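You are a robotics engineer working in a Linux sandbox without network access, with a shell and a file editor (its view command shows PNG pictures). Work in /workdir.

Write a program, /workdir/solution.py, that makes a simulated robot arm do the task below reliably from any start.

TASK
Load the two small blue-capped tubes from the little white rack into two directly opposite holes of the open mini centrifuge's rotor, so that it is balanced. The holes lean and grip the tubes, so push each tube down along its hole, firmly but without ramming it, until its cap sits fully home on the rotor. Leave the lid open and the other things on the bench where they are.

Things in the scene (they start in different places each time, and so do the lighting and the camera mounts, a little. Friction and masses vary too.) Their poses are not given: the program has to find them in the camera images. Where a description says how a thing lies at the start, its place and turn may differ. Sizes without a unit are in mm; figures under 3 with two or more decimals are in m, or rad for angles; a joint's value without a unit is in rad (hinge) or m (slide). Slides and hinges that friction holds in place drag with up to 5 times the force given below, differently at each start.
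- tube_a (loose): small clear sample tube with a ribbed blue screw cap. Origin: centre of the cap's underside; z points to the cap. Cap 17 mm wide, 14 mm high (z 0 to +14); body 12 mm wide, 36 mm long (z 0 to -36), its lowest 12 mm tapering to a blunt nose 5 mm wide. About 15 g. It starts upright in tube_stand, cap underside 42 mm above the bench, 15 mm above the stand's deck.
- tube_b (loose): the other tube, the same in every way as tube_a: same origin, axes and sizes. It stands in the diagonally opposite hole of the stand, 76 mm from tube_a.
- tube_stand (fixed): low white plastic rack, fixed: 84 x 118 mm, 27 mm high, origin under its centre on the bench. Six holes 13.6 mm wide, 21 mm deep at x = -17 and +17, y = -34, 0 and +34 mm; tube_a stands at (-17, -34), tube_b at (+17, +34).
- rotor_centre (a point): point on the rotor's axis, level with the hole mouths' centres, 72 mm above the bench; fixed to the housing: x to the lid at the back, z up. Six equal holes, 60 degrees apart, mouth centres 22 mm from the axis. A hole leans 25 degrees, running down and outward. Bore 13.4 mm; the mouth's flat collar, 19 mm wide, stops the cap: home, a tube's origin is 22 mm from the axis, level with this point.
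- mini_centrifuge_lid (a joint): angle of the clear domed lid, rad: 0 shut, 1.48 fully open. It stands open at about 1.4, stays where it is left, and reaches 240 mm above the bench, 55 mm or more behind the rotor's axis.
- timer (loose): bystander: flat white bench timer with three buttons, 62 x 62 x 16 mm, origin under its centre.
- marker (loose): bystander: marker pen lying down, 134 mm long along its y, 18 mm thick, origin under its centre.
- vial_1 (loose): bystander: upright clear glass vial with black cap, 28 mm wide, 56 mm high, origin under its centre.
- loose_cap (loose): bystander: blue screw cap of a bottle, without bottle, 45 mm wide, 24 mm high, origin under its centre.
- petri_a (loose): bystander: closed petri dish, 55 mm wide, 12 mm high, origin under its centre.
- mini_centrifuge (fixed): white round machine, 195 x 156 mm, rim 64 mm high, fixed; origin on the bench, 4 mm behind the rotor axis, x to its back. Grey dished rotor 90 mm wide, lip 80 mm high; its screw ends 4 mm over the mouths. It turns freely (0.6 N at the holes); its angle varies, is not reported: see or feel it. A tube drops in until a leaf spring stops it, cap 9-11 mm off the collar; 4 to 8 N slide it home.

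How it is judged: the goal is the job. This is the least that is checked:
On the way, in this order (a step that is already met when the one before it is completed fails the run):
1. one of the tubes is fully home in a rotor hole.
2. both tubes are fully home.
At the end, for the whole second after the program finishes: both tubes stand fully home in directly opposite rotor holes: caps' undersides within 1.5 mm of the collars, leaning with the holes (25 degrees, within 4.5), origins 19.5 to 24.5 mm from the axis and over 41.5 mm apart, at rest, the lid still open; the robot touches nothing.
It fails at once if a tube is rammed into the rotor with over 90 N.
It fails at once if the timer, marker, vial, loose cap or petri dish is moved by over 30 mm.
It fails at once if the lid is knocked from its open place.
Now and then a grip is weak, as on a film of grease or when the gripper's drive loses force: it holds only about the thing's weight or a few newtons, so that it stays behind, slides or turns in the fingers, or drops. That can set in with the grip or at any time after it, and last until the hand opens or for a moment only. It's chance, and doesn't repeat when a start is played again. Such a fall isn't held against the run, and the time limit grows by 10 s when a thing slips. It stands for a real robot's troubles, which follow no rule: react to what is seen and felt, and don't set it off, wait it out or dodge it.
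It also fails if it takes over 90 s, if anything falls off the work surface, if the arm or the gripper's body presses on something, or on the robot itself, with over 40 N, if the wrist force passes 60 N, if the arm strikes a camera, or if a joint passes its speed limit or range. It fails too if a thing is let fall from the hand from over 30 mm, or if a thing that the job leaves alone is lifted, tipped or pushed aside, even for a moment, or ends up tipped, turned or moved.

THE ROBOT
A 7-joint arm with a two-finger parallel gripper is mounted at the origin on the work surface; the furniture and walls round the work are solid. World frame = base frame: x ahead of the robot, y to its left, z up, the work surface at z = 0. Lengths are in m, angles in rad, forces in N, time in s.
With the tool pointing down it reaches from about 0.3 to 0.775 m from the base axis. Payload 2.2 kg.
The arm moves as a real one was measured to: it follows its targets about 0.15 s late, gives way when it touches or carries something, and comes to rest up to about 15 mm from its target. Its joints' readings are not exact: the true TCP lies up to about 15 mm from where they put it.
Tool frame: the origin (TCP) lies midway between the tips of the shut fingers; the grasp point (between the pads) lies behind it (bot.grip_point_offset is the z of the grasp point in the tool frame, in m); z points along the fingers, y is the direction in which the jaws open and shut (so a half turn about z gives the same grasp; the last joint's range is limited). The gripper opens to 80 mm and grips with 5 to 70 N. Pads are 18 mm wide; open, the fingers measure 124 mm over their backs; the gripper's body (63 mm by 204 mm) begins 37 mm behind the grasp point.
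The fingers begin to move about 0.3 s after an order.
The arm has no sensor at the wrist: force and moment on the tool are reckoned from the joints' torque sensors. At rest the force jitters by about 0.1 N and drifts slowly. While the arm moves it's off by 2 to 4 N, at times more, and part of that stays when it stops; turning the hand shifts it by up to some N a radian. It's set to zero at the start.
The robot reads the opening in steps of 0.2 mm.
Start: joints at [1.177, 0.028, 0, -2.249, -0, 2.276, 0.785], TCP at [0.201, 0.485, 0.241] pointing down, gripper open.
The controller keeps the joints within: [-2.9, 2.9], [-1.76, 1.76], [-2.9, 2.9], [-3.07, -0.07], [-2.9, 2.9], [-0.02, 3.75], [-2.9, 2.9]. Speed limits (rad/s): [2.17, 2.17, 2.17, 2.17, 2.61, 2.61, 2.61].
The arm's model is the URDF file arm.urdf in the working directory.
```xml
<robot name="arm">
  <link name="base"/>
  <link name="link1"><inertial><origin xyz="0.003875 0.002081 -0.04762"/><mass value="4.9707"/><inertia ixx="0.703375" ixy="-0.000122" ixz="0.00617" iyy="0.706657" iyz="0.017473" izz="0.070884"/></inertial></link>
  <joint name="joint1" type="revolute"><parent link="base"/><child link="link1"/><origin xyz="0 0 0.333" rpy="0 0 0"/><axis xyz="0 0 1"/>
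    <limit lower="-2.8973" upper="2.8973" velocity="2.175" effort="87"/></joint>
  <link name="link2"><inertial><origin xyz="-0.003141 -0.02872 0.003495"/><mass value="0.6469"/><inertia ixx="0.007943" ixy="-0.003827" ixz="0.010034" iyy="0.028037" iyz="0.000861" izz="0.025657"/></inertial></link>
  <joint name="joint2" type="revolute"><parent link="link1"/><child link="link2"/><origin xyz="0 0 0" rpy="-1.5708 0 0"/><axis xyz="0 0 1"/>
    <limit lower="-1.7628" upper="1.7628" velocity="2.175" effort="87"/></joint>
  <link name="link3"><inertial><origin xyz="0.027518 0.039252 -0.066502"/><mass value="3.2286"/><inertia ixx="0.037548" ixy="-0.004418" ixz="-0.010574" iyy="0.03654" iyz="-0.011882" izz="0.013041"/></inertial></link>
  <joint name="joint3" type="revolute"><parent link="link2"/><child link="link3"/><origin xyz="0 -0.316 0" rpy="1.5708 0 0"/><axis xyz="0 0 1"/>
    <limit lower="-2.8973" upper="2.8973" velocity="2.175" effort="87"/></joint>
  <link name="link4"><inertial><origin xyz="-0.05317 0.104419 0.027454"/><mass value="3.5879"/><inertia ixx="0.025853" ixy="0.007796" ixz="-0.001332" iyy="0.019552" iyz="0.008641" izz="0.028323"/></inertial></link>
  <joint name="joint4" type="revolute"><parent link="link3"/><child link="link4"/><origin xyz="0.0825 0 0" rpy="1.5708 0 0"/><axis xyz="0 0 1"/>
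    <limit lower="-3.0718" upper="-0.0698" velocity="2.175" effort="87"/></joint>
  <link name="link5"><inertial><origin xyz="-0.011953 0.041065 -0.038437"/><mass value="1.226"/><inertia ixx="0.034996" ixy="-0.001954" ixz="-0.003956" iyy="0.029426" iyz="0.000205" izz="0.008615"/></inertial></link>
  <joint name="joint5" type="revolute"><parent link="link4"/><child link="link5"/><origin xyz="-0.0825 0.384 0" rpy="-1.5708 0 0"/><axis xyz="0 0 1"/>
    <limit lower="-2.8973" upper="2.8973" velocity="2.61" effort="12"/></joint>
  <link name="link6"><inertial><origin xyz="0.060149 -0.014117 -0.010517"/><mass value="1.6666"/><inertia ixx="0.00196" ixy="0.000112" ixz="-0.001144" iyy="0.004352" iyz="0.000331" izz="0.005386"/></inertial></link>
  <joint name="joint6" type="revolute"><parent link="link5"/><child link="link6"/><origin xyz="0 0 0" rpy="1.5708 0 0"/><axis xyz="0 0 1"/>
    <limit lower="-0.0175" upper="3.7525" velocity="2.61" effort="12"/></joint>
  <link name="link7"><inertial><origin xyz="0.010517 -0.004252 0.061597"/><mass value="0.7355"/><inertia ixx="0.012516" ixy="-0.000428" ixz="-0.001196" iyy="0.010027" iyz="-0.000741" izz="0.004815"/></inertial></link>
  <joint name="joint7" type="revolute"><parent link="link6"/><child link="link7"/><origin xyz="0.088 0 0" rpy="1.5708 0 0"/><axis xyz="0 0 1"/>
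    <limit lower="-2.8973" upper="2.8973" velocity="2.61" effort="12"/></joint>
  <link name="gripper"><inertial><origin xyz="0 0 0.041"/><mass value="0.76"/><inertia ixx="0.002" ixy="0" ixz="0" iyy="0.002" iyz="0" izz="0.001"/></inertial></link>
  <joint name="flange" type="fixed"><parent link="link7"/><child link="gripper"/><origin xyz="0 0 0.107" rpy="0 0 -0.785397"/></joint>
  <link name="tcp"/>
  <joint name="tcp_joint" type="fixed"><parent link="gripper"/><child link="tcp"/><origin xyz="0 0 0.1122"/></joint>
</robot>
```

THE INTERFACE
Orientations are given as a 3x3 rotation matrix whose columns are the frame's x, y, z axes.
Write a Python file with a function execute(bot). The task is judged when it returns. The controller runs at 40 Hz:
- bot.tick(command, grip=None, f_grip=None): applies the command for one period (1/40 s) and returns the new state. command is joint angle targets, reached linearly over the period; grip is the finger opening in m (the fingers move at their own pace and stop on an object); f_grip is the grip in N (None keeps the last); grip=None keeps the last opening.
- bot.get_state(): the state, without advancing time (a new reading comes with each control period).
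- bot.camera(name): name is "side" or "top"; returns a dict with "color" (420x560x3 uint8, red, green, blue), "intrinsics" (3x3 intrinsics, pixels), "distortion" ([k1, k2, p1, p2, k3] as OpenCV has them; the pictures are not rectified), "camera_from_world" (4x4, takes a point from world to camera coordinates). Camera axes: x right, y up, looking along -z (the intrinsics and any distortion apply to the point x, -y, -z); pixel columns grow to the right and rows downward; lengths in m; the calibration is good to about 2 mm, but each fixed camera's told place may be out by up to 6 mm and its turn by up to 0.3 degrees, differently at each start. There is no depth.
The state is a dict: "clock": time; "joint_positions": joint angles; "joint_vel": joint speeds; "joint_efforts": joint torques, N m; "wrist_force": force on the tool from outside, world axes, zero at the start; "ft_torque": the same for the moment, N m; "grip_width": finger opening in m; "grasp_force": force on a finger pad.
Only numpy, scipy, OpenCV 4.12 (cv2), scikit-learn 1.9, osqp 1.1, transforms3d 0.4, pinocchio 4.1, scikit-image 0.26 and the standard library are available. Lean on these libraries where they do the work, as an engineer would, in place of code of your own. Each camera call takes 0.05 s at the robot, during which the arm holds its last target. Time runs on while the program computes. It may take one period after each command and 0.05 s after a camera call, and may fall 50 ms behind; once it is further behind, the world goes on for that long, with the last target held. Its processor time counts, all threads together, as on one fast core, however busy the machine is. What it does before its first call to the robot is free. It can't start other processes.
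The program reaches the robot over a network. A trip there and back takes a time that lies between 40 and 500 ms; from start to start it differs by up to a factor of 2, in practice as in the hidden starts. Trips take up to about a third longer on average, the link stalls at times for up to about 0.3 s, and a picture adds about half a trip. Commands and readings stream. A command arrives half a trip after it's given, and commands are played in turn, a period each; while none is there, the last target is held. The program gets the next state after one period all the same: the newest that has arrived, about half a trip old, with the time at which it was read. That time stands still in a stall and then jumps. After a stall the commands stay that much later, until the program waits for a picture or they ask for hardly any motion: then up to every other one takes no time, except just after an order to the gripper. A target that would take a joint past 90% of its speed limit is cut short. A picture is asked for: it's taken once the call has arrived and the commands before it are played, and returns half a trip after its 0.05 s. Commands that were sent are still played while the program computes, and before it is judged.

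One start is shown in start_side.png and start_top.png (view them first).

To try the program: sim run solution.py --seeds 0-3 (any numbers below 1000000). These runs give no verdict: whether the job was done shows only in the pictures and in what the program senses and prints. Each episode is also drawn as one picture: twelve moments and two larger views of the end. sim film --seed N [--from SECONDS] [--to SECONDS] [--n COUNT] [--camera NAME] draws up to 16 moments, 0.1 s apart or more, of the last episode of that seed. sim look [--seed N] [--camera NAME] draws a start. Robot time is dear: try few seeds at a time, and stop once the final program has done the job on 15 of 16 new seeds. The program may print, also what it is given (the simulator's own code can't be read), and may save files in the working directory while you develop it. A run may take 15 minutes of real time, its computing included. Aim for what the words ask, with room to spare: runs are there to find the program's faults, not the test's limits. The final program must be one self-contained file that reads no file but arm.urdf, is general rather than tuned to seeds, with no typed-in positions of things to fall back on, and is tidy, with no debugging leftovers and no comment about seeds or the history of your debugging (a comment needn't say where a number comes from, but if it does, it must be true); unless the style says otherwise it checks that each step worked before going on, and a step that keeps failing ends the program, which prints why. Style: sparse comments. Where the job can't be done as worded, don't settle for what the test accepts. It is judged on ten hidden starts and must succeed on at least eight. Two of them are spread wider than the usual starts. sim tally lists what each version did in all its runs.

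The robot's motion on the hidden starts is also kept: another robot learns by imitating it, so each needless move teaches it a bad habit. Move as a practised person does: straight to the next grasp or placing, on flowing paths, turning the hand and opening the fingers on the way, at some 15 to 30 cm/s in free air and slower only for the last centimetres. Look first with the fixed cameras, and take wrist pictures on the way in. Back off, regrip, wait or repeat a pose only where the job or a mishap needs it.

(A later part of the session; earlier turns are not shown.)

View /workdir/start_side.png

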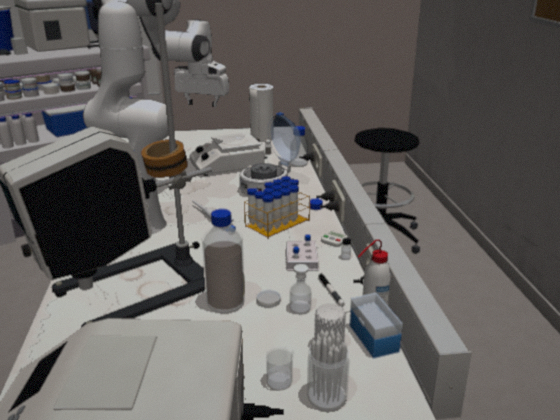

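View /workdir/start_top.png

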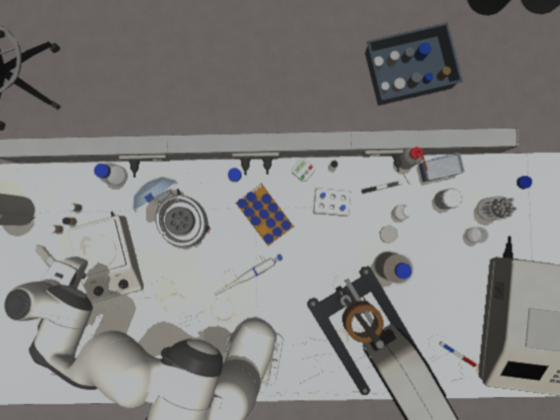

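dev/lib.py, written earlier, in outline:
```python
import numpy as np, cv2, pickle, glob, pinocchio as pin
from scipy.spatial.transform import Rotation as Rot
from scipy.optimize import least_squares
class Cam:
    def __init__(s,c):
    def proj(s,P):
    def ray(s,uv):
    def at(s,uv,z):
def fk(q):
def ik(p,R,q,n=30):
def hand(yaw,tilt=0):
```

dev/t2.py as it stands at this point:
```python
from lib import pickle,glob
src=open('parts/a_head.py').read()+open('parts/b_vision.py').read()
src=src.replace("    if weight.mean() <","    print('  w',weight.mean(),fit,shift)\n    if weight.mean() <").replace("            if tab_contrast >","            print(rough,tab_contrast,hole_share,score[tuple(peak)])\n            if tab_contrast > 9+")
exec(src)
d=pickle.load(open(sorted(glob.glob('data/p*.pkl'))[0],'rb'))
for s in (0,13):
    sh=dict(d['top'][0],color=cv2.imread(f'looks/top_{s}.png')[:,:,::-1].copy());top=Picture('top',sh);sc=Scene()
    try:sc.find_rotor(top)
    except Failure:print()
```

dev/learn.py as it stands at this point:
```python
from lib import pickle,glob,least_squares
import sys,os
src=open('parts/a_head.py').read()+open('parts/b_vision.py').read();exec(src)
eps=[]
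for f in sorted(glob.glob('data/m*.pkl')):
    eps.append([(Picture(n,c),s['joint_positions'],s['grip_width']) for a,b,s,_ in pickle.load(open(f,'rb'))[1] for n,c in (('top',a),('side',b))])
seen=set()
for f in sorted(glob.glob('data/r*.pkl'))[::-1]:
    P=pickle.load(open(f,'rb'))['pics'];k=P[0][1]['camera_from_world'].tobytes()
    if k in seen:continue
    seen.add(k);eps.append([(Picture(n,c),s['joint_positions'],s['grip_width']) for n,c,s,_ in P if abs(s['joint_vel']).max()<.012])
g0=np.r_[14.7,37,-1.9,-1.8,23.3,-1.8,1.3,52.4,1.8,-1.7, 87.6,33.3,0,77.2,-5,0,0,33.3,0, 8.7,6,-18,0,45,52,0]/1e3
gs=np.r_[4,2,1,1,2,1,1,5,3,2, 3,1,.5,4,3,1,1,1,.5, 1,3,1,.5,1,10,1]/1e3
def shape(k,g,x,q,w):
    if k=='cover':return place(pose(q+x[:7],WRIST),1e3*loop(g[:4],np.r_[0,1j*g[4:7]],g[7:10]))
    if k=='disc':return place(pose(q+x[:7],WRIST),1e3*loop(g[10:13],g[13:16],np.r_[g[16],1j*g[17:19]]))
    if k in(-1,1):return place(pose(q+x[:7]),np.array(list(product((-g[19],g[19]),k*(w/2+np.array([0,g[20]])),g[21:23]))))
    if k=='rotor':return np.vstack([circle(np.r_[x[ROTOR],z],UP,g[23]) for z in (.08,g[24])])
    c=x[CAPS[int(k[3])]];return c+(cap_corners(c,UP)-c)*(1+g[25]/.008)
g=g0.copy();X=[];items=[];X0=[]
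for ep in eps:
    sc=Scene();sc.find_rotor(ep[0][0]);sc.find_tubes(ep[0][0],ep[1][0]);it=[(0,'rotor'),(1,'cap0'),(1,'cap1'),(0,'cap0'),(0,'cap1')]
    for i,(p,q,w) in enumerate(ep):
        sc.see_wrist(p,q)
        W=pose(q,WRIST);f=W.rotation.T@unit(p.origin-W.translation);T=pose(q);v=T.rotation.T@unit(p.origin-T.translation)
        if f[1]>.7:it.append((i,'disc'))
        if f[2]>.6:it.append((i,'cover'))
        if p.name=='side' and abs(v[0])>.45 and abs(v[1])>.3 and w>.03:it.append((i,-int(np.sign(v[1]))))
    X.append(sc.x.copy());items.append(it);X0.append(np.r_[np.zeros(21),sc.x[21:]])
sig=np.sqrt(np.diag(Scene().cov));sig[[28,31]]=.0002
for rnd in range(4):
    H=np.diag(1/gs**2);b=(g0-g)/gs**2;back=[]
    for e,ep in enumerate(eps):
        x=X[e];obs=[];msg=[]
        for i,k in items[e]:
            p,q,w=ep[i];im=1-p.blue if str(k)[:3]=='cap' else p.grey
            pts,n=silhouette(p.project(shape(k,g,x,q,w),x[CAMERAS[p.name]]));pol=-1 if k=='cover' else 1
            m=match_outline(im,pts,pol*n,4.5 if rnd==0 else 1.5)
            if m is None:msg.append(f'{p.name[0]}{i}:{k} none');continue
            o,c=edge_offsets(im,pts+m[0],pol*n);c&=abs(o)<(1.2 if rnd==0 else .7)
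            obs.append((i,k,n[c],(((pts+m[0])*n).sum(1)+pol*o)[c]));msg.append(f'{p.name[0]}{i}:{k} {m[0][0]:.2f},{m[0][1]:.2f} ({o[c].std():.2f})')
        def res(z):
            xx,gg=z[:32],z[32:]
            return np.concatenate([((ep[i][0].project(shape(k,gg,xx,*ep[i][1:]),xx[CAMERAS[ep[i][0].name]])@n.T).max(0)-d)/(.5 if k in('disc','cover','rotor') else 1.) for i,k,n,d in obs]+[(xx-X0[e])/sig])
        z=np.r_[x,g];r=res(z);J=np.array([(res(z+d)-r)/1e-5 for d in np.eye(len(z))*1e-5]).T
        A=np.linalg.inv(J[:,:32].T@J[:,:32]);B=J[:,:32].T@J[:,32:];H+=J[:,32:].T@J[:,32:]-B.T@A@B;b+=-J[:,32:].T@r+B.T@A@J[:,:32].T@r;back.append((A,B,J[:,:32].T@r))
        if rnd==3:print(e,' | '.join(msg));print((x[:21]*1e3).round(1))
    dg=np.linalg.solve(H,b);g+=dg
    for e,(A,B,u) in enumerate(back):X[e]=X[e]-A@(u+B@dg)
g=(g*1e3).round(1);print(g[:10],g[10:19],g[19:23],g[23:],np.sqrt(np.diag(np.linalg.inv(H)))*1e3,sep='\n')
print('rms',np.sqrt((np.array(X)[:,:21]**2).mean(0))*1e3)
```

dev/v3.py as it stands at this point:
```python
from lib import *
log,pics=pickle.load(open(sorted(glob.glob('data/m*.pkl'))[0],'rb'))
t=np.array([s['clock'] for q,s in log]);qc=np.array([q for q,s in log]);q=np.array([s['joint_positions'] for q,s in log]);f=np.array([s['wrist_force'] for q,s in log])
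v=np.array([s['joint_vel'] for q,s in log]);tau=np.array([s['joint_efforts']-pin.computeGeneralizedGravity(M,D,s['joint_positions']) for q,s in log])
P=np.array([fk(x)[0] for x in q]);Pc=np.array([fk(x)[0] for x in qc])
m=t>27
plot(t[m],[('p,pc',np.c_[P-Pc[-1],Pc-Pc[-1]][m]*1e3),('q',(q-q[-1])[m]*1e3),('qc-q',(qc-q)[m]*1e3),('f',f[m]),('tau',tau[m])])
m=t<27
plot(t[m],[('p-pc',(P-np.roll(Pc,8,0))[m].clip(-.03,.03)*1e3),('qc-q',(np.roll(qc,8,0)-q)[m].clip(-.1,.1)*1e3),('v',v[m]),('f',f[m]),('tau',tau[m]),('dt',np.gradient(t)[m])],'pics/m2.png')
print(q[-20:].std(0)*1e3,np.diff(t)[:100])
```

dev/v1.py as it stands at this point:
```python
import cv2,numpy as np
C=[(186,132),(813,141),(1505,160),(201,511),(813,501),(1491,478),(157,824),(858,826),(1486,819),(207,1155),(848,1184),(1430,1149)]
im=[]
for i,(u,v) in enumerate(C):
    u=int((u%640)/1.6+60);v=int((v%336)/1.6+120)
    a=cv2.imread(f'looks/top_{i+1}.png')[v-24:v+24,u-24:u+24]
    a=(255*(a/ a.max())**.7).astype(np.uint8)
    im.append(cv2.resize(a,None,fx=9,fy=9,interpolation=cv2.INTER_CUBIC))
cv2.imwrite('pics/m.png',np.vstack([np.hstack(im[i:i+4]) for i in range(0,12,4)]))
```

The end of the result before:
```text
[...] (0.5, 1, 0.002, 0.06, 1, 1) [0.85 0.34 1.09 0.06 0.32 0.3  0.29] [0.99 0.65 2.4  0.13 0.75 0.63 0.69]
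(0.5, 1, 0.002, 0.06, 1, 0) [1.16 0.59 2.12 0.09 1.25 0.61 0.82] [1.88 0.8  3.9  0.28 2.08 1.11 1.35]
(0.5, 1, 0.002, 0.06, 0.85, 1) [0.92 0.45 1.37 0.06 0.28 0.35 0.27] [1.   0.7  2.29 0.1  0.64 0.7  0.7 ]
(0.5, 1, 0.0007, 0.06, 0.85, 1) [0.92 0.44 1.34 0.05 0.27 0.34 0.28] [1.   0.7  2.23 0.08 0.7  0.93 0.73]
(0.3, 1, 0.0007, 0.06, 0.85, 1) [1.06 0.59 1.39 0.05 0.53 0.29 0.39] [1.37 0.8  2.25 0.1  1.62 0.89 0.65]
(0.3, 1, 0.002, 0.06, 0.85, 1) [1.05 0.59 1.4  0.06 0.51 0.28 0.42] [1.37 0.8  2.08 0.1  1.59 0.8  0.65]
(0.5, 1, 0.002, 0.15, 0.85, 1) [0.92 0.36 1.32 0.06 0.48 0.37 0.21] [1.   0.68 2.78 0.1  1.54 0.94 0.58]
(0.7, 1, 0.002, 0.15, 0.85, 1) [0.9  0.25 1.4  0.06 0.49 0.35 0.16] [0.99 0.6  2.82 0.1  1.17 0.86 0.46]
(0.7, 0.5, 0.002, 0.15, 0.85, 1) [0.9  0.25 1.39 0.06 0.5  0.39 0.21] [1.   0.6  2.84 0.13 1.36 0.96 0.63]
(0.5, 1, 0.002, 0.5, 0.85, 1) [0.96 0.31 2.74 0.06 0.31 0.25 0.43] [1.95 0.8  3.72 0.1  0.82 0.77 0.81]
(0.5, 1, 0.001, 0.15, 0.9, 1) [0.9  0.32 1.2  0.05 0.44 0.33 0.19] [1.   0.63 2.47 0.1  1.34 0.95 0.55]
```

```bash
cd /workdir; sed -i 's/KI \//0.55 \//; s/V0)/0.08)/; s/KS \* //; s/ \/ DS/ \/ 0.002/; s/FF \* /0.9 * /; s/FA \* //' parts/c_arm.py
cat > parts/d_plan.py <<'E'
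# ---------------------------------------------------------------- planning

# Keep-out boxes round the bench's fixed furniture: x, y, heading, half length, half width, height.
FURNITURE = np.array([
    [0.660, 0.000, 0.00, 0.057, 0.900, 0.125],  # service rail
    [0.575, -0.470, 0.00, 0.035, 0.015, 0.085],  # plugs in it
    [0.575, -0.020, 0.00, 0.035, 0.050, 0.085],
    [0.410, -0.047, 0.61, 0.086, 0.050, 0.125],  # wire rack
    [0.408, -0.491, 0.00, 0.022, 0.022, 0.110],  # flask
    [0.236, -0.441, 0.00, 0.040, 0.040, 0.245],  # large bottle
    [0.583, -0.513, 0.00, 0.035, 0.030, 0.190],  # wash bottle
    [0.133, -0.295, 0.00, 0.012, 0.012, 0.670],  # retort stand
    [0.140, -0.295, 0.45, 0.065, 0.040, 0.350],
    [0.320, 0.478, 0.26, 0.078, 0.078, 0.100],  # hot plate
])

# Spheres (x, y, z, radius) that outline the hand and the forearm.
HAND_SPHERES = np.array(
    [[x, y, z, 0] for x, y, z in product((-0.03, 0, 0.03), np.linspace(-0.102, 0.102, 9), (-0.046, -0.08, -0.11))]
    + [[0, 0, z, 0.047] for z in (-0.13, -0.16, -0.2, -0.26)])
FOREARM_SPHERES = np.array([[0, -0.01, 0, 0.055], [0, 0.07, 0, 0.06], [0, 0.08, -0.1, 0.045],
                            [0, 0.02, -0.22, 0.065], [0, 0, -0.3, 0.065], [0.06, 0, -0.384, 0.1]])

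TRAVEL_Z = 0.2
# Angle between hand and tube about the jaw axis, such that the hand leans away from the lid.
BACK_TILT, FRONT_TILT = np.radians(-13), np.radians(28)


def hand_rotation(axis, forward, tilt):
    """Orientation of a hand that holds a tube of this axis at this tilt, its x towards `forward`."""
    jaw = unit(np.cross(forward, axis))
    return np.column_stack([np.cross(axis, jaw), jaw, -axis]) @ Rotation.from_euler("y", tilt).as_matrix()


def clearance(q, boxes):
    centres = np.vstack([place(pose(q), HAND_SPHERES[:, :3]), place(pose(q, FOREARM), FOREARM_SPHERES[:, :3])])
    radii = np.r_[HAND_SPHERES[:, 3], FOREARM_SPHERES[:, 3]]
    flat = (centres[:, None, :2] - boxes[:, :2]) @ [1, 1j] * np.exp(-1j * boxes[:, 2])
    outside = np.stack(np.broadcast_arrays(np.abs(flat.real), np.abs(flat.imag), centres[:, 2:]), -1) - boxes[:, 3:]
    distance = np.linalg.norm(outside.clip(0), axis=-1) + outside.max(axis=-1).clip(None, 0)
    return (distance - radii[:, None]).min()


def obstacles(scene):
    lid = scene.rotor + 0.09 * heading(scene.lid_angle)
    return np.vstack([FURNITURE, [*lid[:2], scene.lid_angle, 0.035, 0.08, LID_TOP + 0.01],
                      [*scene.rotor[:2], scene.lid_angle, 0.09, 0.078, 0.064]])


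def posture_cost(q, neighbours, boxes):
    """Joint travel from and to the neighbouring postures, plus penalties for tight places."""
    margin = np.minimum(q - MODEL.lowerPositionLimit, MODEL.upperPositionLimit - q).min()
    travel = sum(np.linalg.norm(q - other) for other in neighbours)
    return travel + 200 * max(0, 0.025 - clearance(q, boxes)) + 50 * max(0, 0.2 - margin)


E
cat > parts/e_job.py <<'E'
# ---------------------------------------------------------------- the job

OPEN_WIDTH, RELEASE_WIDTH, PRESS_WIDTH = 0.040, 0.026, 0.002
GRIP_FORCE, BLOCKED_FORCE, PRESS_FORCE = 50, 7, 14
SPRING_GAP, HOVER_GAP = 0.010, BODY_LENGTH + 0.014  # from the collar to the cap


@dataclass
class Grasp:
    tube: int
    tilt: float
    rotation: np.ndarray
    posture: np.ndarray
    cost: float

    @property
    def axis(self):
        """The tube's axis in the tool frame."""
        return np.array([np.sin(self.tilt), 0, -np.cos(self.tilt)])


class Job:
    def __init__(self, bot):
        self.scene = Scene()
        self.arm = Arm(bot, self.scene)
        self.grip_depth = -bot.grip_point_offset
        self.way_out = []

    def run(self):
        scene = self.scene
        top, side = self.arm.pictures()
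        scene.find_rotor(top)
        scene.find_tubes(top, side)
        self.calibrate(top, side)
        back = scene.nearest_hole(scene.lid_angle)
        near, far = sorted((0, 1), key=lambda tube: scene.cap(tube)[0])
        first, second = self.plan_grasp(near, BACK_TILT, back), self.plan_grasp(far, FRONT_TILT, back + np.pi)
        self.pick(first, True)
        self.insert(first, back)
        self.press(first, back)
        top, side = self.pick(second, False)
        back = scene.see_seated(top, back)
        self.insert(second, back + np.pi)
        self.press(second, back + np.pi)
        self.arm.move(self.way_out + [Leg(np.r_[scene.x[ROTOR], 0.19] - 0.09 * heading(scene.lid_angle), 0.2)], rounding=0.5)
        self.arm.settle(0.005)
        top, side = self.arm.pictures()
        scene.see_seated(top, back)
        scene.see_seated(top, back + np.pi)

    def calibrate(self, top, side):
        self.scene.see_wrist(top, self.arm.q)
        self.scene.see_wrist(side, self.arm.q)
        if self.arm.width > 0.03:
            self.scene.see_pad(side, self.arm.q, self.arm.width)

    def hole_rotation(self, hole, tilt):
        return hand_rotation(self.scene.hole(hole)[1], heading(self.scene.lid_angle), tilt)

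    def posture_at(self, position, rotation):
        bearing = np.arctan2(position[1], position[0])
        return solve_ik(position, rotation, np.array([bearing, 0.4, 0, -2.1, 0, 2.5, 0.785]), 0.04)

    def grasp_point(self, tube, rotation):
        return self.scene.cap(tube) + 0.002 * UP + self.grip_depth * rotation[:, 2]

    def plan_grasp(self, tube, tilt, hole):
        at_rotor = self.posture_at(self.scene.rotor + 0.03 * UP, self.hole_rotation(hole, tilt))
        options = []
        for yaw in np.radians(np.arange(-100, 101, 10)):
            rotation = hand_rotation(UP, heading(yaw), tilt)
            q = self.posture_at(self.grasp_point(tube, rotation), rotation)
            cost = posture_cost(q, [at_rotor], obstacles(self.scene)) + abs(yaw - self.scene.lid_angle) * 0.7
            options.append(Grasp(tube, tilt, rotation, q, cost))
        return min(options, key=lambda grasp: grasp.cost)

    def travel(self, way_in, rotation, posture, height, until=lambda: False):
        """Leave by the last way out, cross above the furniture and arrive by `way_in`."""
        legs, self.way_out = self.way_out, []
        start, end = legs[-1].end if legs else self.arm.tool.translation, way_in[0].end
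        across = (end - start) * [1, 1, 0]
        lead = across * min(0.3, 0.05 / np.linalg.norm(across))
        if start[2] < height:
            legs.append(Leg(np.r_[(start + lead)[:2], height], FAST, 0.05))
        above = np.r_[(end - lead)[:2], height]
        middle = ((legs[-1].end if legs else start) + above) / 2
        if np.linalg.norm(middle[:2]) < 0.36:
            legs.append(Leg(np.r_[0.36 * unit(middle[:2]), middle[2]], FAST, 0.5))
        return self.arm.move(legs + [Leg(above, FAST, 0.97)] + way_in, rotation, posture, 0.6, until)

    def pick(self, grasp, look):
        arm, scene = self.arm, self.scene
        point = self.grasp_point(grasp.tube, grasp.rotation)
        arm.grip(OPEN_WIDTH)
        if look:
            self.travel([Leg(point + 0.045 * UP, 0.22), Leg(point + 0.03 * UP, NEAR)], grasp.rotation, grasp.posture, 0.17)
            arm.hold(0.15)
            self.calibrate(*arm.pictures())
            point = self.grasp_point(grasp.tube, grasp.rotation)
            arm.move([Leg(point + 0.016 * UP, 0.06), Leg(point, SLOW)])
        else:
            self.travel([Leg(point + 0.045 * UP, 0.22), Leg(point + 0.015 * UP, NEAR), Leg(point, SLOW)], grasp.rotation, grasp.posture, 0.17)
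        arm.settle(0.002)
        arm.grip(0, GRIP_FORCE)
        arm.hold(0.25)
        arm.yield_across = UP
        pictures = arm.pictures()
        arm.hold(1.5, lambda: arm.state["grasp_force"] > GRIP_FORCE / 2)
        scene.take(grasp.tube, arm.q)
        arm.yield_across = None
        self.way_out = [Leg(point + 0.035 * UP, NEAR, 0)]
        return pictures

    def insert(self, grasp, hole):
        arm, scene = self.arm, self.scene
        rotation = self.hole_rotation(hole, grasp.tilt)
        axis = scene.hole(hole)[1]

        def at(gap):
            return scene.hole(hole)[0] + (gap + CAP_HEIGHT / 2) * axis - rotation @ scene.x[HELD]

        def gap():
            return (arm.tool.translation - at(0)) @ axis

        def blocked():
            arm.yield_across = axis if gap() < BODY_LENGTH - 0.002 else None
            return (arm.force - rest) @ axis > BLOCKED_FORCE

        self.travel([Leg(at(HOVER_GAP + 0.02), 0.2), Leg(at(HOVER_GAP), 0.06)], rotation,
                    self.posture_at(at(BODY_LENGTH), rotation), TRAVEL_Z)
        arm.hold(0.15)
        top, side = arm.pictures()
        self.calibrate(top, side)
        rest = arm.state["wrist_force"]
        arm.move([Leg(at(BODY_LENGTH + 0.007), 0.025), Leg(at(SPRING_GAP), 0.03)], rotation, until=blocked)
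        if gap() > 0.022:
            raise Failure("the tube missed the hole")

    def press(self, grasp, hole):
        arm, scene = self.arm, self.scene
        mouth, axis = scene.hole(hole)
        rotation = self.hole_rotation(hole, grasp.tilt)
        arm.grip(RELEASE_WIDTH)
        arm.hold(1.5, lambda: arm.width > 0.019)
        arm.yield_across = None
        home = mouth + CAP_HEIGHT * axis - rotation @ [-0.008 * np.sign(grasp.tilt), 0, 0]
        above = home + (SPRING_GAP + 0.005) * axis
        here = pose(arm.target + scene.offsets).translation
        arm.move([Leg(above, 0.08)], rotation, rounding=0.2)
        arm.grip(PRESS_WIDTH)
        arm.hold(1.5, lambda: arm.width < 0.024)
        rest = arm.force

        def firm():
            push = (arm.force - rest) @ axis
            if push > 3:
                arm.yield_across = axis
            return push > PRESS_FORCE

        if not arm.move([Leg(home - 0.025 * axis, 0.025)], until=firm):
            raise Failure("the fingers found no cap to press")
        arm.hold(0.3)
        arm.yield_across = None
        self.way_out = [Leg(home + 0.03 * axis, NEAR, 0)]


def execute(bot):
    try:
        Job(bot).run()
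    except Failure as failure:
        print(f"Stopped: {failure}.")
E
python3 - <<'E'
s=open('parts/b_vision.py').read().rstrip()+'''

    def nearest_hole(self, angle):
        return angle + np.angle(np.exp(6j * (self.rotor_angle - angle))) / 6

    def take(self, tube, q):
        """Carry a cap's place over into the frame of the hand that has shut on it."""
        held, jac = self.linearise(lambda x: pose(q + x[JOINTS]).actInv(x[CAPS[tube]]) * [1, 0, 1])
        self.reset(HELD, held, 0.03)
        jac[:, HELD] -= np.eye(3)
        self.update(jac, np.zeros(3), 0.0005**2 * np.eye(3))

    def see_seated(self, top, hole):
        mouth, axis = self.hole(hole)
        cap = mouth + 0.01 * axis
        point = min((p for _, p in self.cap_spots(top, cap[2])), key=lambda p: np.linalg.norm(p - cap))
        out = point - self.rotor
        print("seated", (point - cap) * 1e3, np.hypot(*out[:2]), np.degrees([hole, np.arctan2(out[1], out[0])]))
        return np.arctan2(out[1], out[0])


'''
open('parts/b_vision.py','w').write(s)
E
cat > dev/wrap.py <<'E'


import pickle as _pk, time as _tm, sys as _sys, traceback as _tb
np.set_printoptions(precision=2,suppress=True,linewidth=200)
_execute=execute
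class _Bot:
    def __init__(s,b):s.b=b;s.grip_point_offset=b.grip_point_offset;s.log=[];s.pics=[];s.ev=[];s.job=None
    def get_state(s):return s.b.get_state()
    def tick(s,c,g=None,f=None):
        st=s.b.tick(c,g,f);a=s.job.arm;s.log.append((c,g,st,a.history[-a.delay+1],s.job.scene.x.copy()));return st
    def camera(s,n):
        c=s.b.camera(n);s.pics.append((n,c,s.b.get_state(),len(s.log)));return c
def execute(bot):
    b=_Bot(bot);saved=[]
    def patch(cls,n,f):saved.append((cls,n,getattr(cls,n)));setattr(cls,n,f(getattr(cls,n)))
    def upd(o):
        def f(s,j,r,n):
            S=j@s.cov@j.T+n;ok=o(s,j,r,n);b.ev.append('   upd %s %s sd %s %s'%(_sys._getframe(2).f_code.co_name,r,np.sqrt(np.diag(S)),'' if ok else 'REJECT'));return ok
        return f
    def tr(o):
        def f(s,*a,**k):
            b.job=s;r=o(s,*a,**k);b.ev.append('%.2f %s -> %s w=%.1f gf=%.1f'%(s.arm.state['clock'],o.__name__,r if isinstance(r,(bool,float,str,np.bool_)) else '',s.arm.width*1e3,s.arm.state['grasp_force']));return r
        return f
    patch(Scene,'update',upd)
    for n in _TRACE:
        if hasattr(Job,n):patch(Job,n,tr)
    try:_execute(b)
    except Exception:_tb.print_exc(file=_sys.stdout)
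    finally:
        for c,n,o in saved:setattr(c,n,o)
        sc=b.job.scene;fn='data/r%d.pkl'%_tm.time_ns()
        _pk.dump(dict(log=b.log,pics=b.pics,ev=b.ev,x=sc.x,lid=sc.lid_angle,ang=sc.rotor_angle),open(fn,'wb'));print(fn,'delay',b.job.arm.delay,' | '.join(e for e in b.ev if e[0]!=' ' and 'calib' not in e and 'travel' not in e))
_TRACE='run calibrate travel pick carry insert release press recover'.split()
E
cat > dev/build.sh <<'E'
cd /workdir; cat parts/*.py > solution.py; cat solution.py dev/wrap.py > dev/run.py; python3 -c "import solution"
E
sh dev/build.sh; time sim run dev/run.py --seeds 0
```

```text
seed 0: ran (33.7 s, 0.08 s of it while the program computed)
  peaks (forces smoothed over 0.04 s; joint_speed as a share of its limit): {'wrist_N': 26.65, 'joint_speed': 0.45}
  printed:
    seated [ 0.29  2.98 -0.  ] 0.020603164670248208 [63.99 66.89]
    seated [-1.    3.77 -0.  ] 0.02098289729823429 [66.89 73.46]
    seated [ 0.73  1.93 -0.  ] 0.015711399434489973 [ 246.89 -113.43]
    data/r1799219519193475435.pkl delay 8 6.58 pick ->  w=14.6 gf=50.0 | 12.53 insert ->  w=14.6 gf=50.0 | 15.57 press ->  w=2.1 gf=11.3 | 20.84 pick ->  w=14.6 gf=50.0 | 26.68 insert ->  w=14.6 gf=50.0 | 30.06 press ->  w=1.9 gf=12.2 | 32.35 run ->  w=2.1 gf=0.0
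seed 0 drawn, picture: /workdir/pics/film_3_0.png
1 run

real	2m56.715s
user	0m0.075s
sys	0m0.014s
```

```bash
cd /workdir; cat > dev/show.py <<'E'
from lib import *
import sys
f=sorted(glob.glob('data/r*.pkl'))[int(sys.argv[1])];d=pickle.load(open(f,'rb'));log=d['log'];x=d['x'];print(f)
if 'v' in sys.argv:print('\n'.join(d['ev']));print(x*1e3)
t=np.array([l[2]['clock'] for l in log]);S=[l[2] for l in log];P=np.array([fk(s['joint_positions']+x[:7])[0] for s in S]);Pr=np.array([fk(l[3]+x[:7])[0] for l in log])
rot=np.r_[x[21:23],.072]
plot(t,[('tcp-rotor',((P-rot)*1e3).clip(-30,60)),('err',((P-Pr)*1e3).clip(-6,6)),('f',[s['wrist_force'] for s in S]),('w,gf',[(min(s['grip_width']*1e3,50),s['grasp_force']) for s in S]),('speed',np.linalg.norm(np.gradient(P,axis=0),axis=1)*40),('qd',[s['joint_vel'] for s in S])],'pics/m2.png',H=230)
A=[]
for n,c,s,_ in d['pics']:
    p=fk(s['joint_positions']+x[:7])[0];h=20
    if n=='top' or _>=len(log)-1:p=rot
    u,v=np.round(Cam(c).proj(p)).astype(int);a=cv2.copyMakeBorder(c['color'],100,100,100,100,0)[v+100-h:v+100+h,u+100-h:u+100+h,::-1]
    im=cv2.resize((255*(a/a.max())**.8).astype('u1'),None,fx=9,fy=9,interpolation=cv2.INTER_CUBIC);cv2.putText(im,'%s %.1f'%(n,s['clock']),(5,15),0,.5,(0,255,255));A.append(im)
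A+=[A[0]*0]*(-len(A)%5);cv2.imwrite('pics/m.png',np.vstack([np.hstack(A[i:i+5]) for i in range(0,len(A),5)]))
E
python3 dev/show.py -1 v
```

View /workdir/pics/m.png

View /workdir/pics/m2.png

```text
data/r1799219519193475435.pkl
   upd find_rotor [0.04 0.47] sd [9.71 9.7 ] 
   upd find_tubes [-0.13  0.07] sd [9.55 9.52] 
   upd find_tubes [-0.17  0.04] sd [9.56 9.56] 
   upd see_wrist [ 0.28 -3.08] sd [2.74 3.22] 
   upd see_pad [-2.68  1.21] sd [1.86 2.18] 
0.34 calibrate ->  w=80.6 gf=0.0
4.38 travel -> False w=40.0 gf=0.0
   upd see_wrist [-1.21  0.04] sd [1.73 1.98] 
   upd see_wrist [1.49 0.95] sd [1.12 0.96] 
   upd see_pad [-0.15 -0.51] sd [0.86 0.68] 
4.92 calibrate ->  w=40.0 gf=0.0
   upd pick [0. 0. 0.] sd [0.03 0.03 0.03] 
6.58 pick ->  w=14.6 gf=50.0
10.33 travel -> False w=14.6 gf=50.0
   upd see_wrist [0.04 0.19] sd [0.26 0.28] 
   upd see_wrist [0.01 0.23] sd [0.33 0.37] 
10.88 calibrate ->  w=14.6 gf=50.0
12.53 insert ->  w=14.6 gf=50.0
15.57 press ->  w=2.1 gf=11.3
19.38 travel -> False w=40.0 gf=0.0
   upd pick [0. 0. 0.] sd [0.03 0.03 0.03] 
20.84 pick ->  w=14.6 gf=50.0
24.47 travel -> False w=14.6 gf=50.0
   upd see_wrist [ 0.06 -0.  ] sd [0.21 0.23] 
   upd see_wrist [-0.28  0.1 ] sd [0.24 0.23] 
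25.01 calibrate ->  w=14.6 gf=50.0
26.68 insert ->  w=14.6 gf=50.0
30.06 press ->  w=1.9 gf=12.2
32.35 run ->  w=2.1 gf=0.0
[   0.8247    8.7017    1.0202   -2.4687    9.6412    0.6477   -0.4227   -2.6622   -1.1614    0.6645    0.7143   -0.2954    2.2383   -0.4651   -0.394     0.1899
    1.1961    0.4297   -1.7414   -0.3134    0.0581  410.1471  246.0291   -0.2451    0.       -6.888   470.2056 -311.9819   49.      422.6648 -371.2433   49.    ]
```

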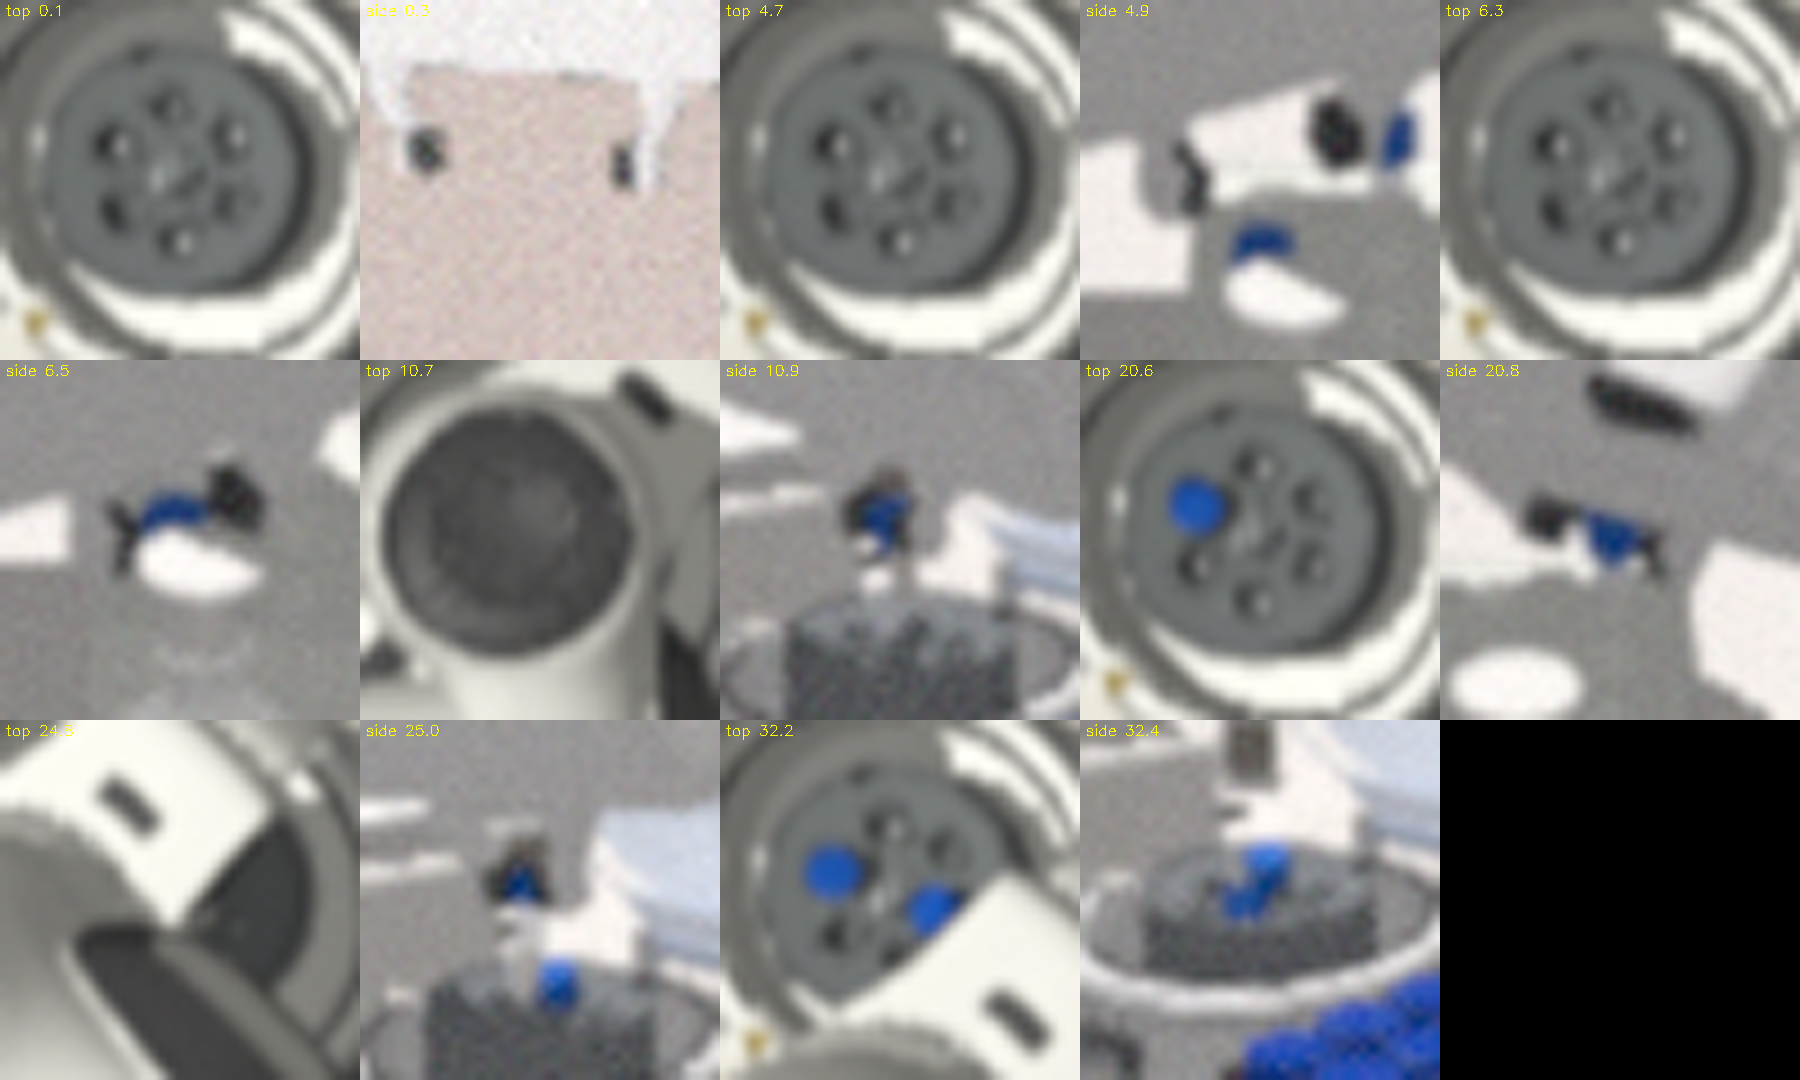

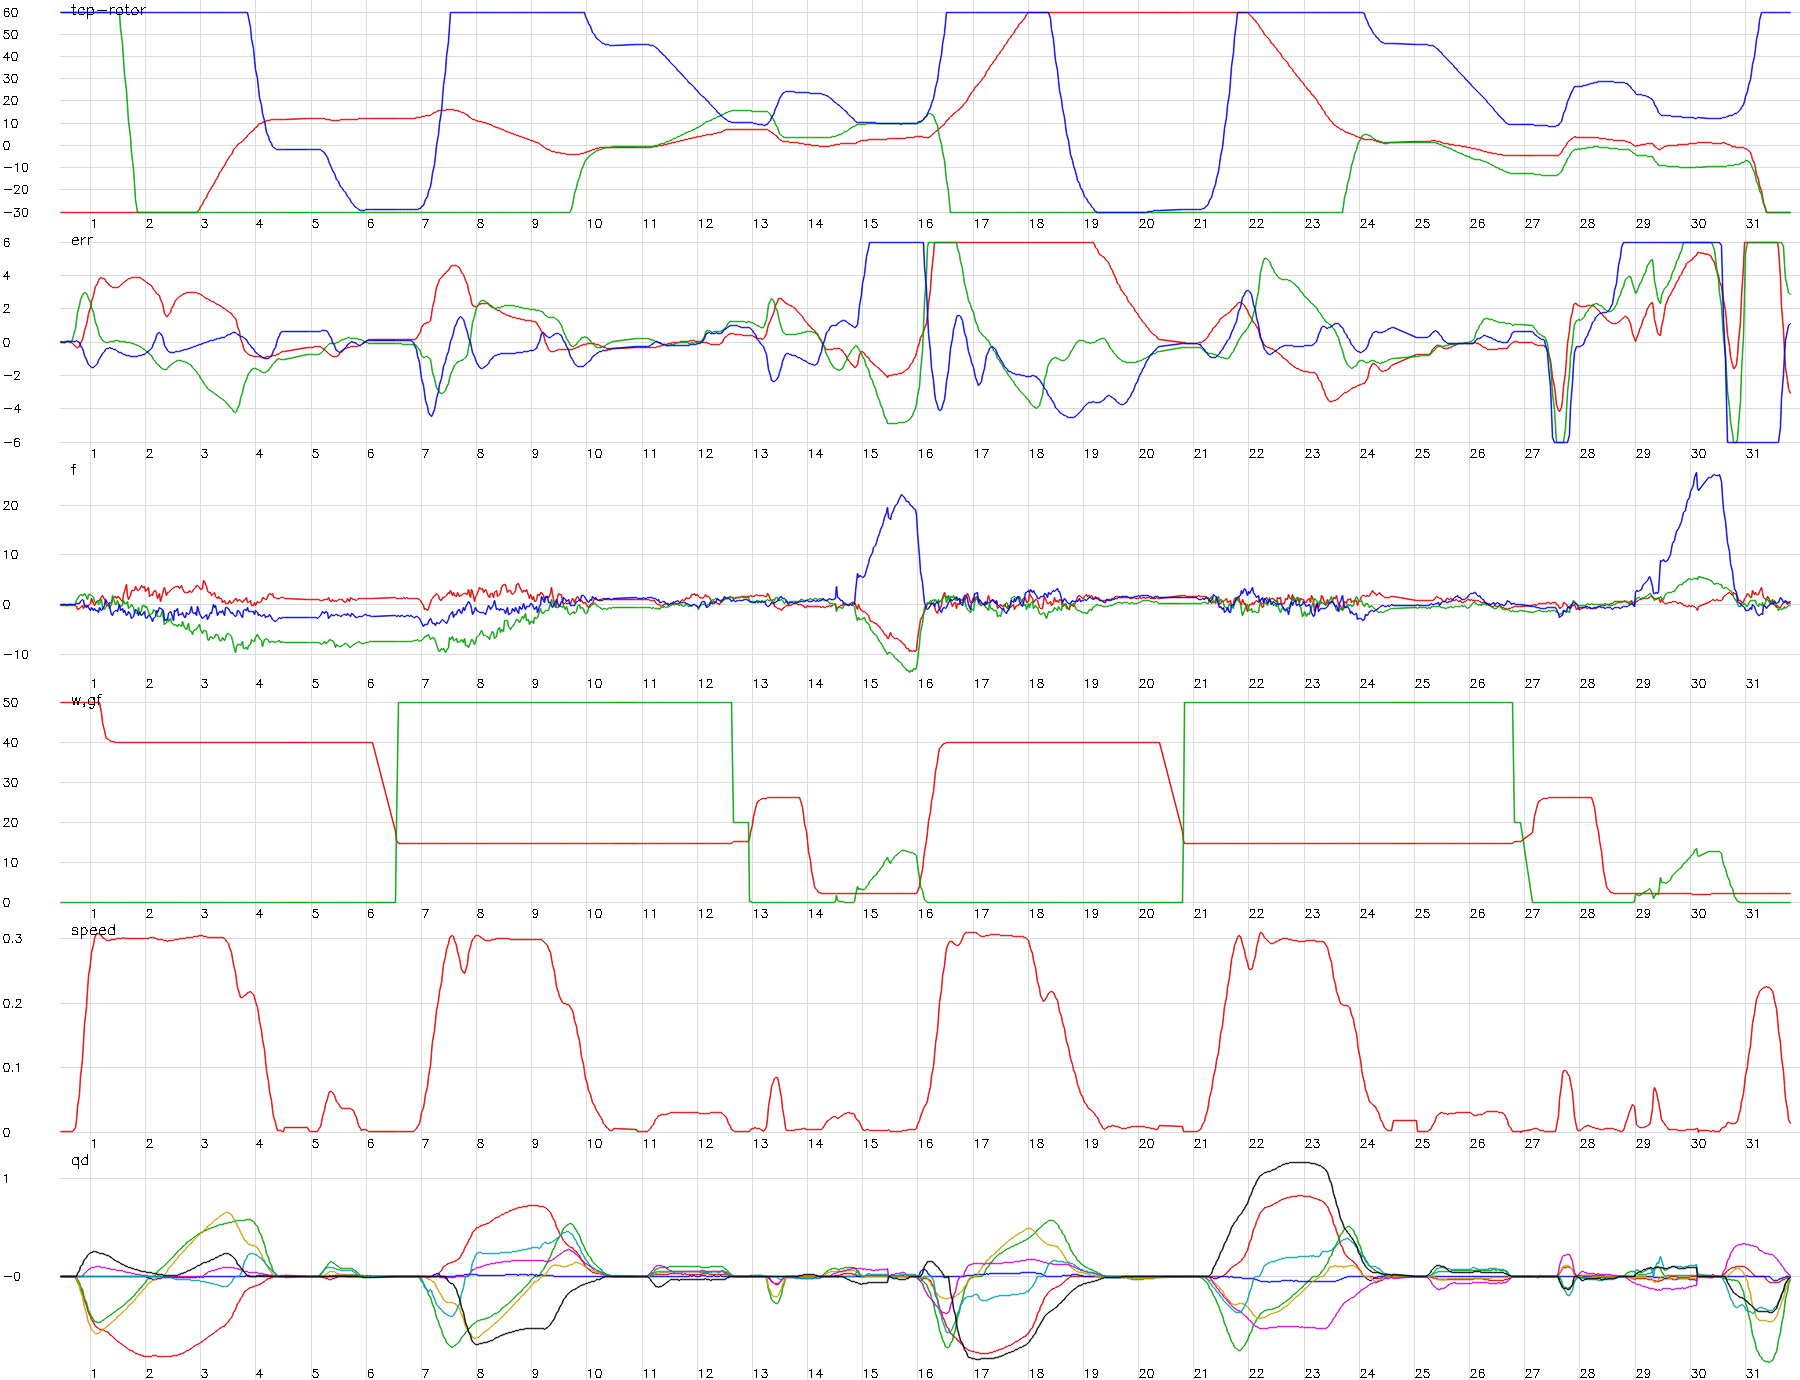

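```bash
cd /workdir; python3 - <<'E'
s=open('parts/e_job.py').read()
s=s.replace("0.19] - 0.09 * heading(scene.lid_angle)","0.19] - [0.13, 0.03, 0]").replace("50, 7, 14","50, 7, 12")
s=s.replace("        rest = arm.force\n","        rest, trim = arm.force, arm.trim\n").replace("        arm.hold(0.3)\n        arm.yield_across = None\n","        arm.hold(0.2)\n        arm.yield_across = None\n        arm.relax(trim)\n")
open('parts/e_job.py','w').write(s)
s=open('parts/c_arm.py').read()
s=s.replace("    def path(",'''    def relax(self, trim):
        self.target, self.trim = self.q.copy(), trim
        self.history.extend([self.target] * self.history.maxlen)

    def path(''')
open('parts/c_arm.py','w').write(s)
E
sh dev/build.sh; time sim run dev/run.py --seeds 1-4
```

```text
seed 1: ran (31.09 s, 0.07 s of it while the program computed)
  peaks (forces smoothed over 0.04 s; joint_speed as a share of its limit): {'wrist_N': 23.7, 'joint_speed': 0.41}
  printed:
    seated [ 2.35  1.87 -0.  ] 0.02067133835873224 [21.76 24.15]
    seated [ 2.6   1.24 -0.  ] 0.02065721297833634 [24.15 24.33]
    seated [ 0.32  1.84 -0.  ] 0.01680464245056717 [ 204.15 -161.13]
    data/r1799219720932428190.pkl delay 7 6.42 pick ->  w=14.8 gf=50.0 | 12.27 insert ->  w=14.6 gf=50.0 | 14.92 press ->  w=2.1 gf=5.9 | 19.29 pick ->  w=14.8 gf=50.0 | 25.01 insert ->  w=14.6 gf=50.0 | 27.88 press ->  w=1.9 gf=8.8 | 29.76 run ->  w=2.1 gf=0.0
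seed 2: ran (31.31 s, 0.17 s of it while the program computed)
  peaks (forces smoothed over 0.04 s; joint_speed as a share of its limit): {'wrist_N': 20.99, 'joint_speed': 0.43}
  printed:
    seated [ 1.33  2.26 -0.  ] 0.019782263307777093 [16.81 21.97]
    seated [ 1.76 -0.26 -0.  ] 0.019329884263946384 [21.97 19.31]
    seated [-1.27  4.65 -0.  ] 0.017860759686444194 [ 201.97 -173.57]
    data/r1799219733799438553.pkl delay 8 6.24 pick ->  w=14.8 gf=50.2 | 11.90 insert ->  w=15.5 gf=8.5 | 14.75 press ->  w=2.1 gf=8.5 | 19.27 pick ->  w=14.8 gf=50.2 | 25.21 insert ->  w=14.8 gf=50.0 | 28.01 press ->  w=1.9 gf=6.4 | 29.96 run ->  w=2.1 gf=0.0
seed 3: ran (30.24 s, 0.07 s of it while the program computed)
  peaks (forces smoothed over 0.04 s; joint_speed as a share of its limit): {'wrist_N': 20.67, 'joint_speed': 0.48}
  printed:
    seated [ 1.48  1.35 -0.  ] 0.01961224456619112 [18.12 20.52]
    seated [ 2.23 -1.4  -0.  ] 0.019480524897456355 [20.52 14.34]
    seated [-2.84  5.49 -0.  ] 0.019499938653995314 [ 200.52 -177.82]
    data/r1799219736305394554.pkl delay 7 6.42 pick ->  w=15.3 gf=29.3 | 12.02 insert ->  w=14.6 gf=50.0 | 14.54 press ->  w=2.1 gf=4.6 | 18.72 pick ->  w=14.6 gf=50.0 | 24.19 insert ->  w=14.6 gf=50.0 | 27.07 press ->  w=2.1 gf=8.5 | 28.92 run ->  w=2.1 gf=0.0
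seed 4: ran (30.43 s, 0.08 s of it while the program computed)
  peaks (forces smoothed over 0.04 s; joint_speed as a share of its limit): {'wrist_N': 19.36, 'joint_speed': 0.42}
  printed:
    seated [ 1.39  1.94 -0.  ] 0.02013584578368362 [45.61 46.63]
    seated [-0.24  3.39 -0.  ] 0.020227841206631098 [46.63 53.75]
    seated [ 1.56 -0.2  -0.  ] 0.01689636871857313 [ 226.63 -129.07]
    data/r1799219729633959862.pkl delay 7 6.02 pick ->  w=14.8 gf=50.1 | 11.43 insert ->  w=14.6 gf=50.0 | 14.22 press ->  w=2.1 gf=8.2 | 18.61 pick ->  w=14.8 gf=50.2 | 24.32 insert ->  w=14.6 gf=50.0 | 27.23 press ->  w=2.1 gf=7.7 | 29.11 run ->  w=2.1 gf=0.0
seed 1 drawn, picture: /workdir/pics/film_7_1.png
seed 2 drawn, picture: /workdir/pics/film_7_2.png
seed 3 drawn, picture: /workdir/pics/film_7_3.png
seed 4 drawn, picture: /workdir/pics/film_7_4.png
4 run

real	2m24.133s
user	0m0.070s
sys	0m0.028s
```

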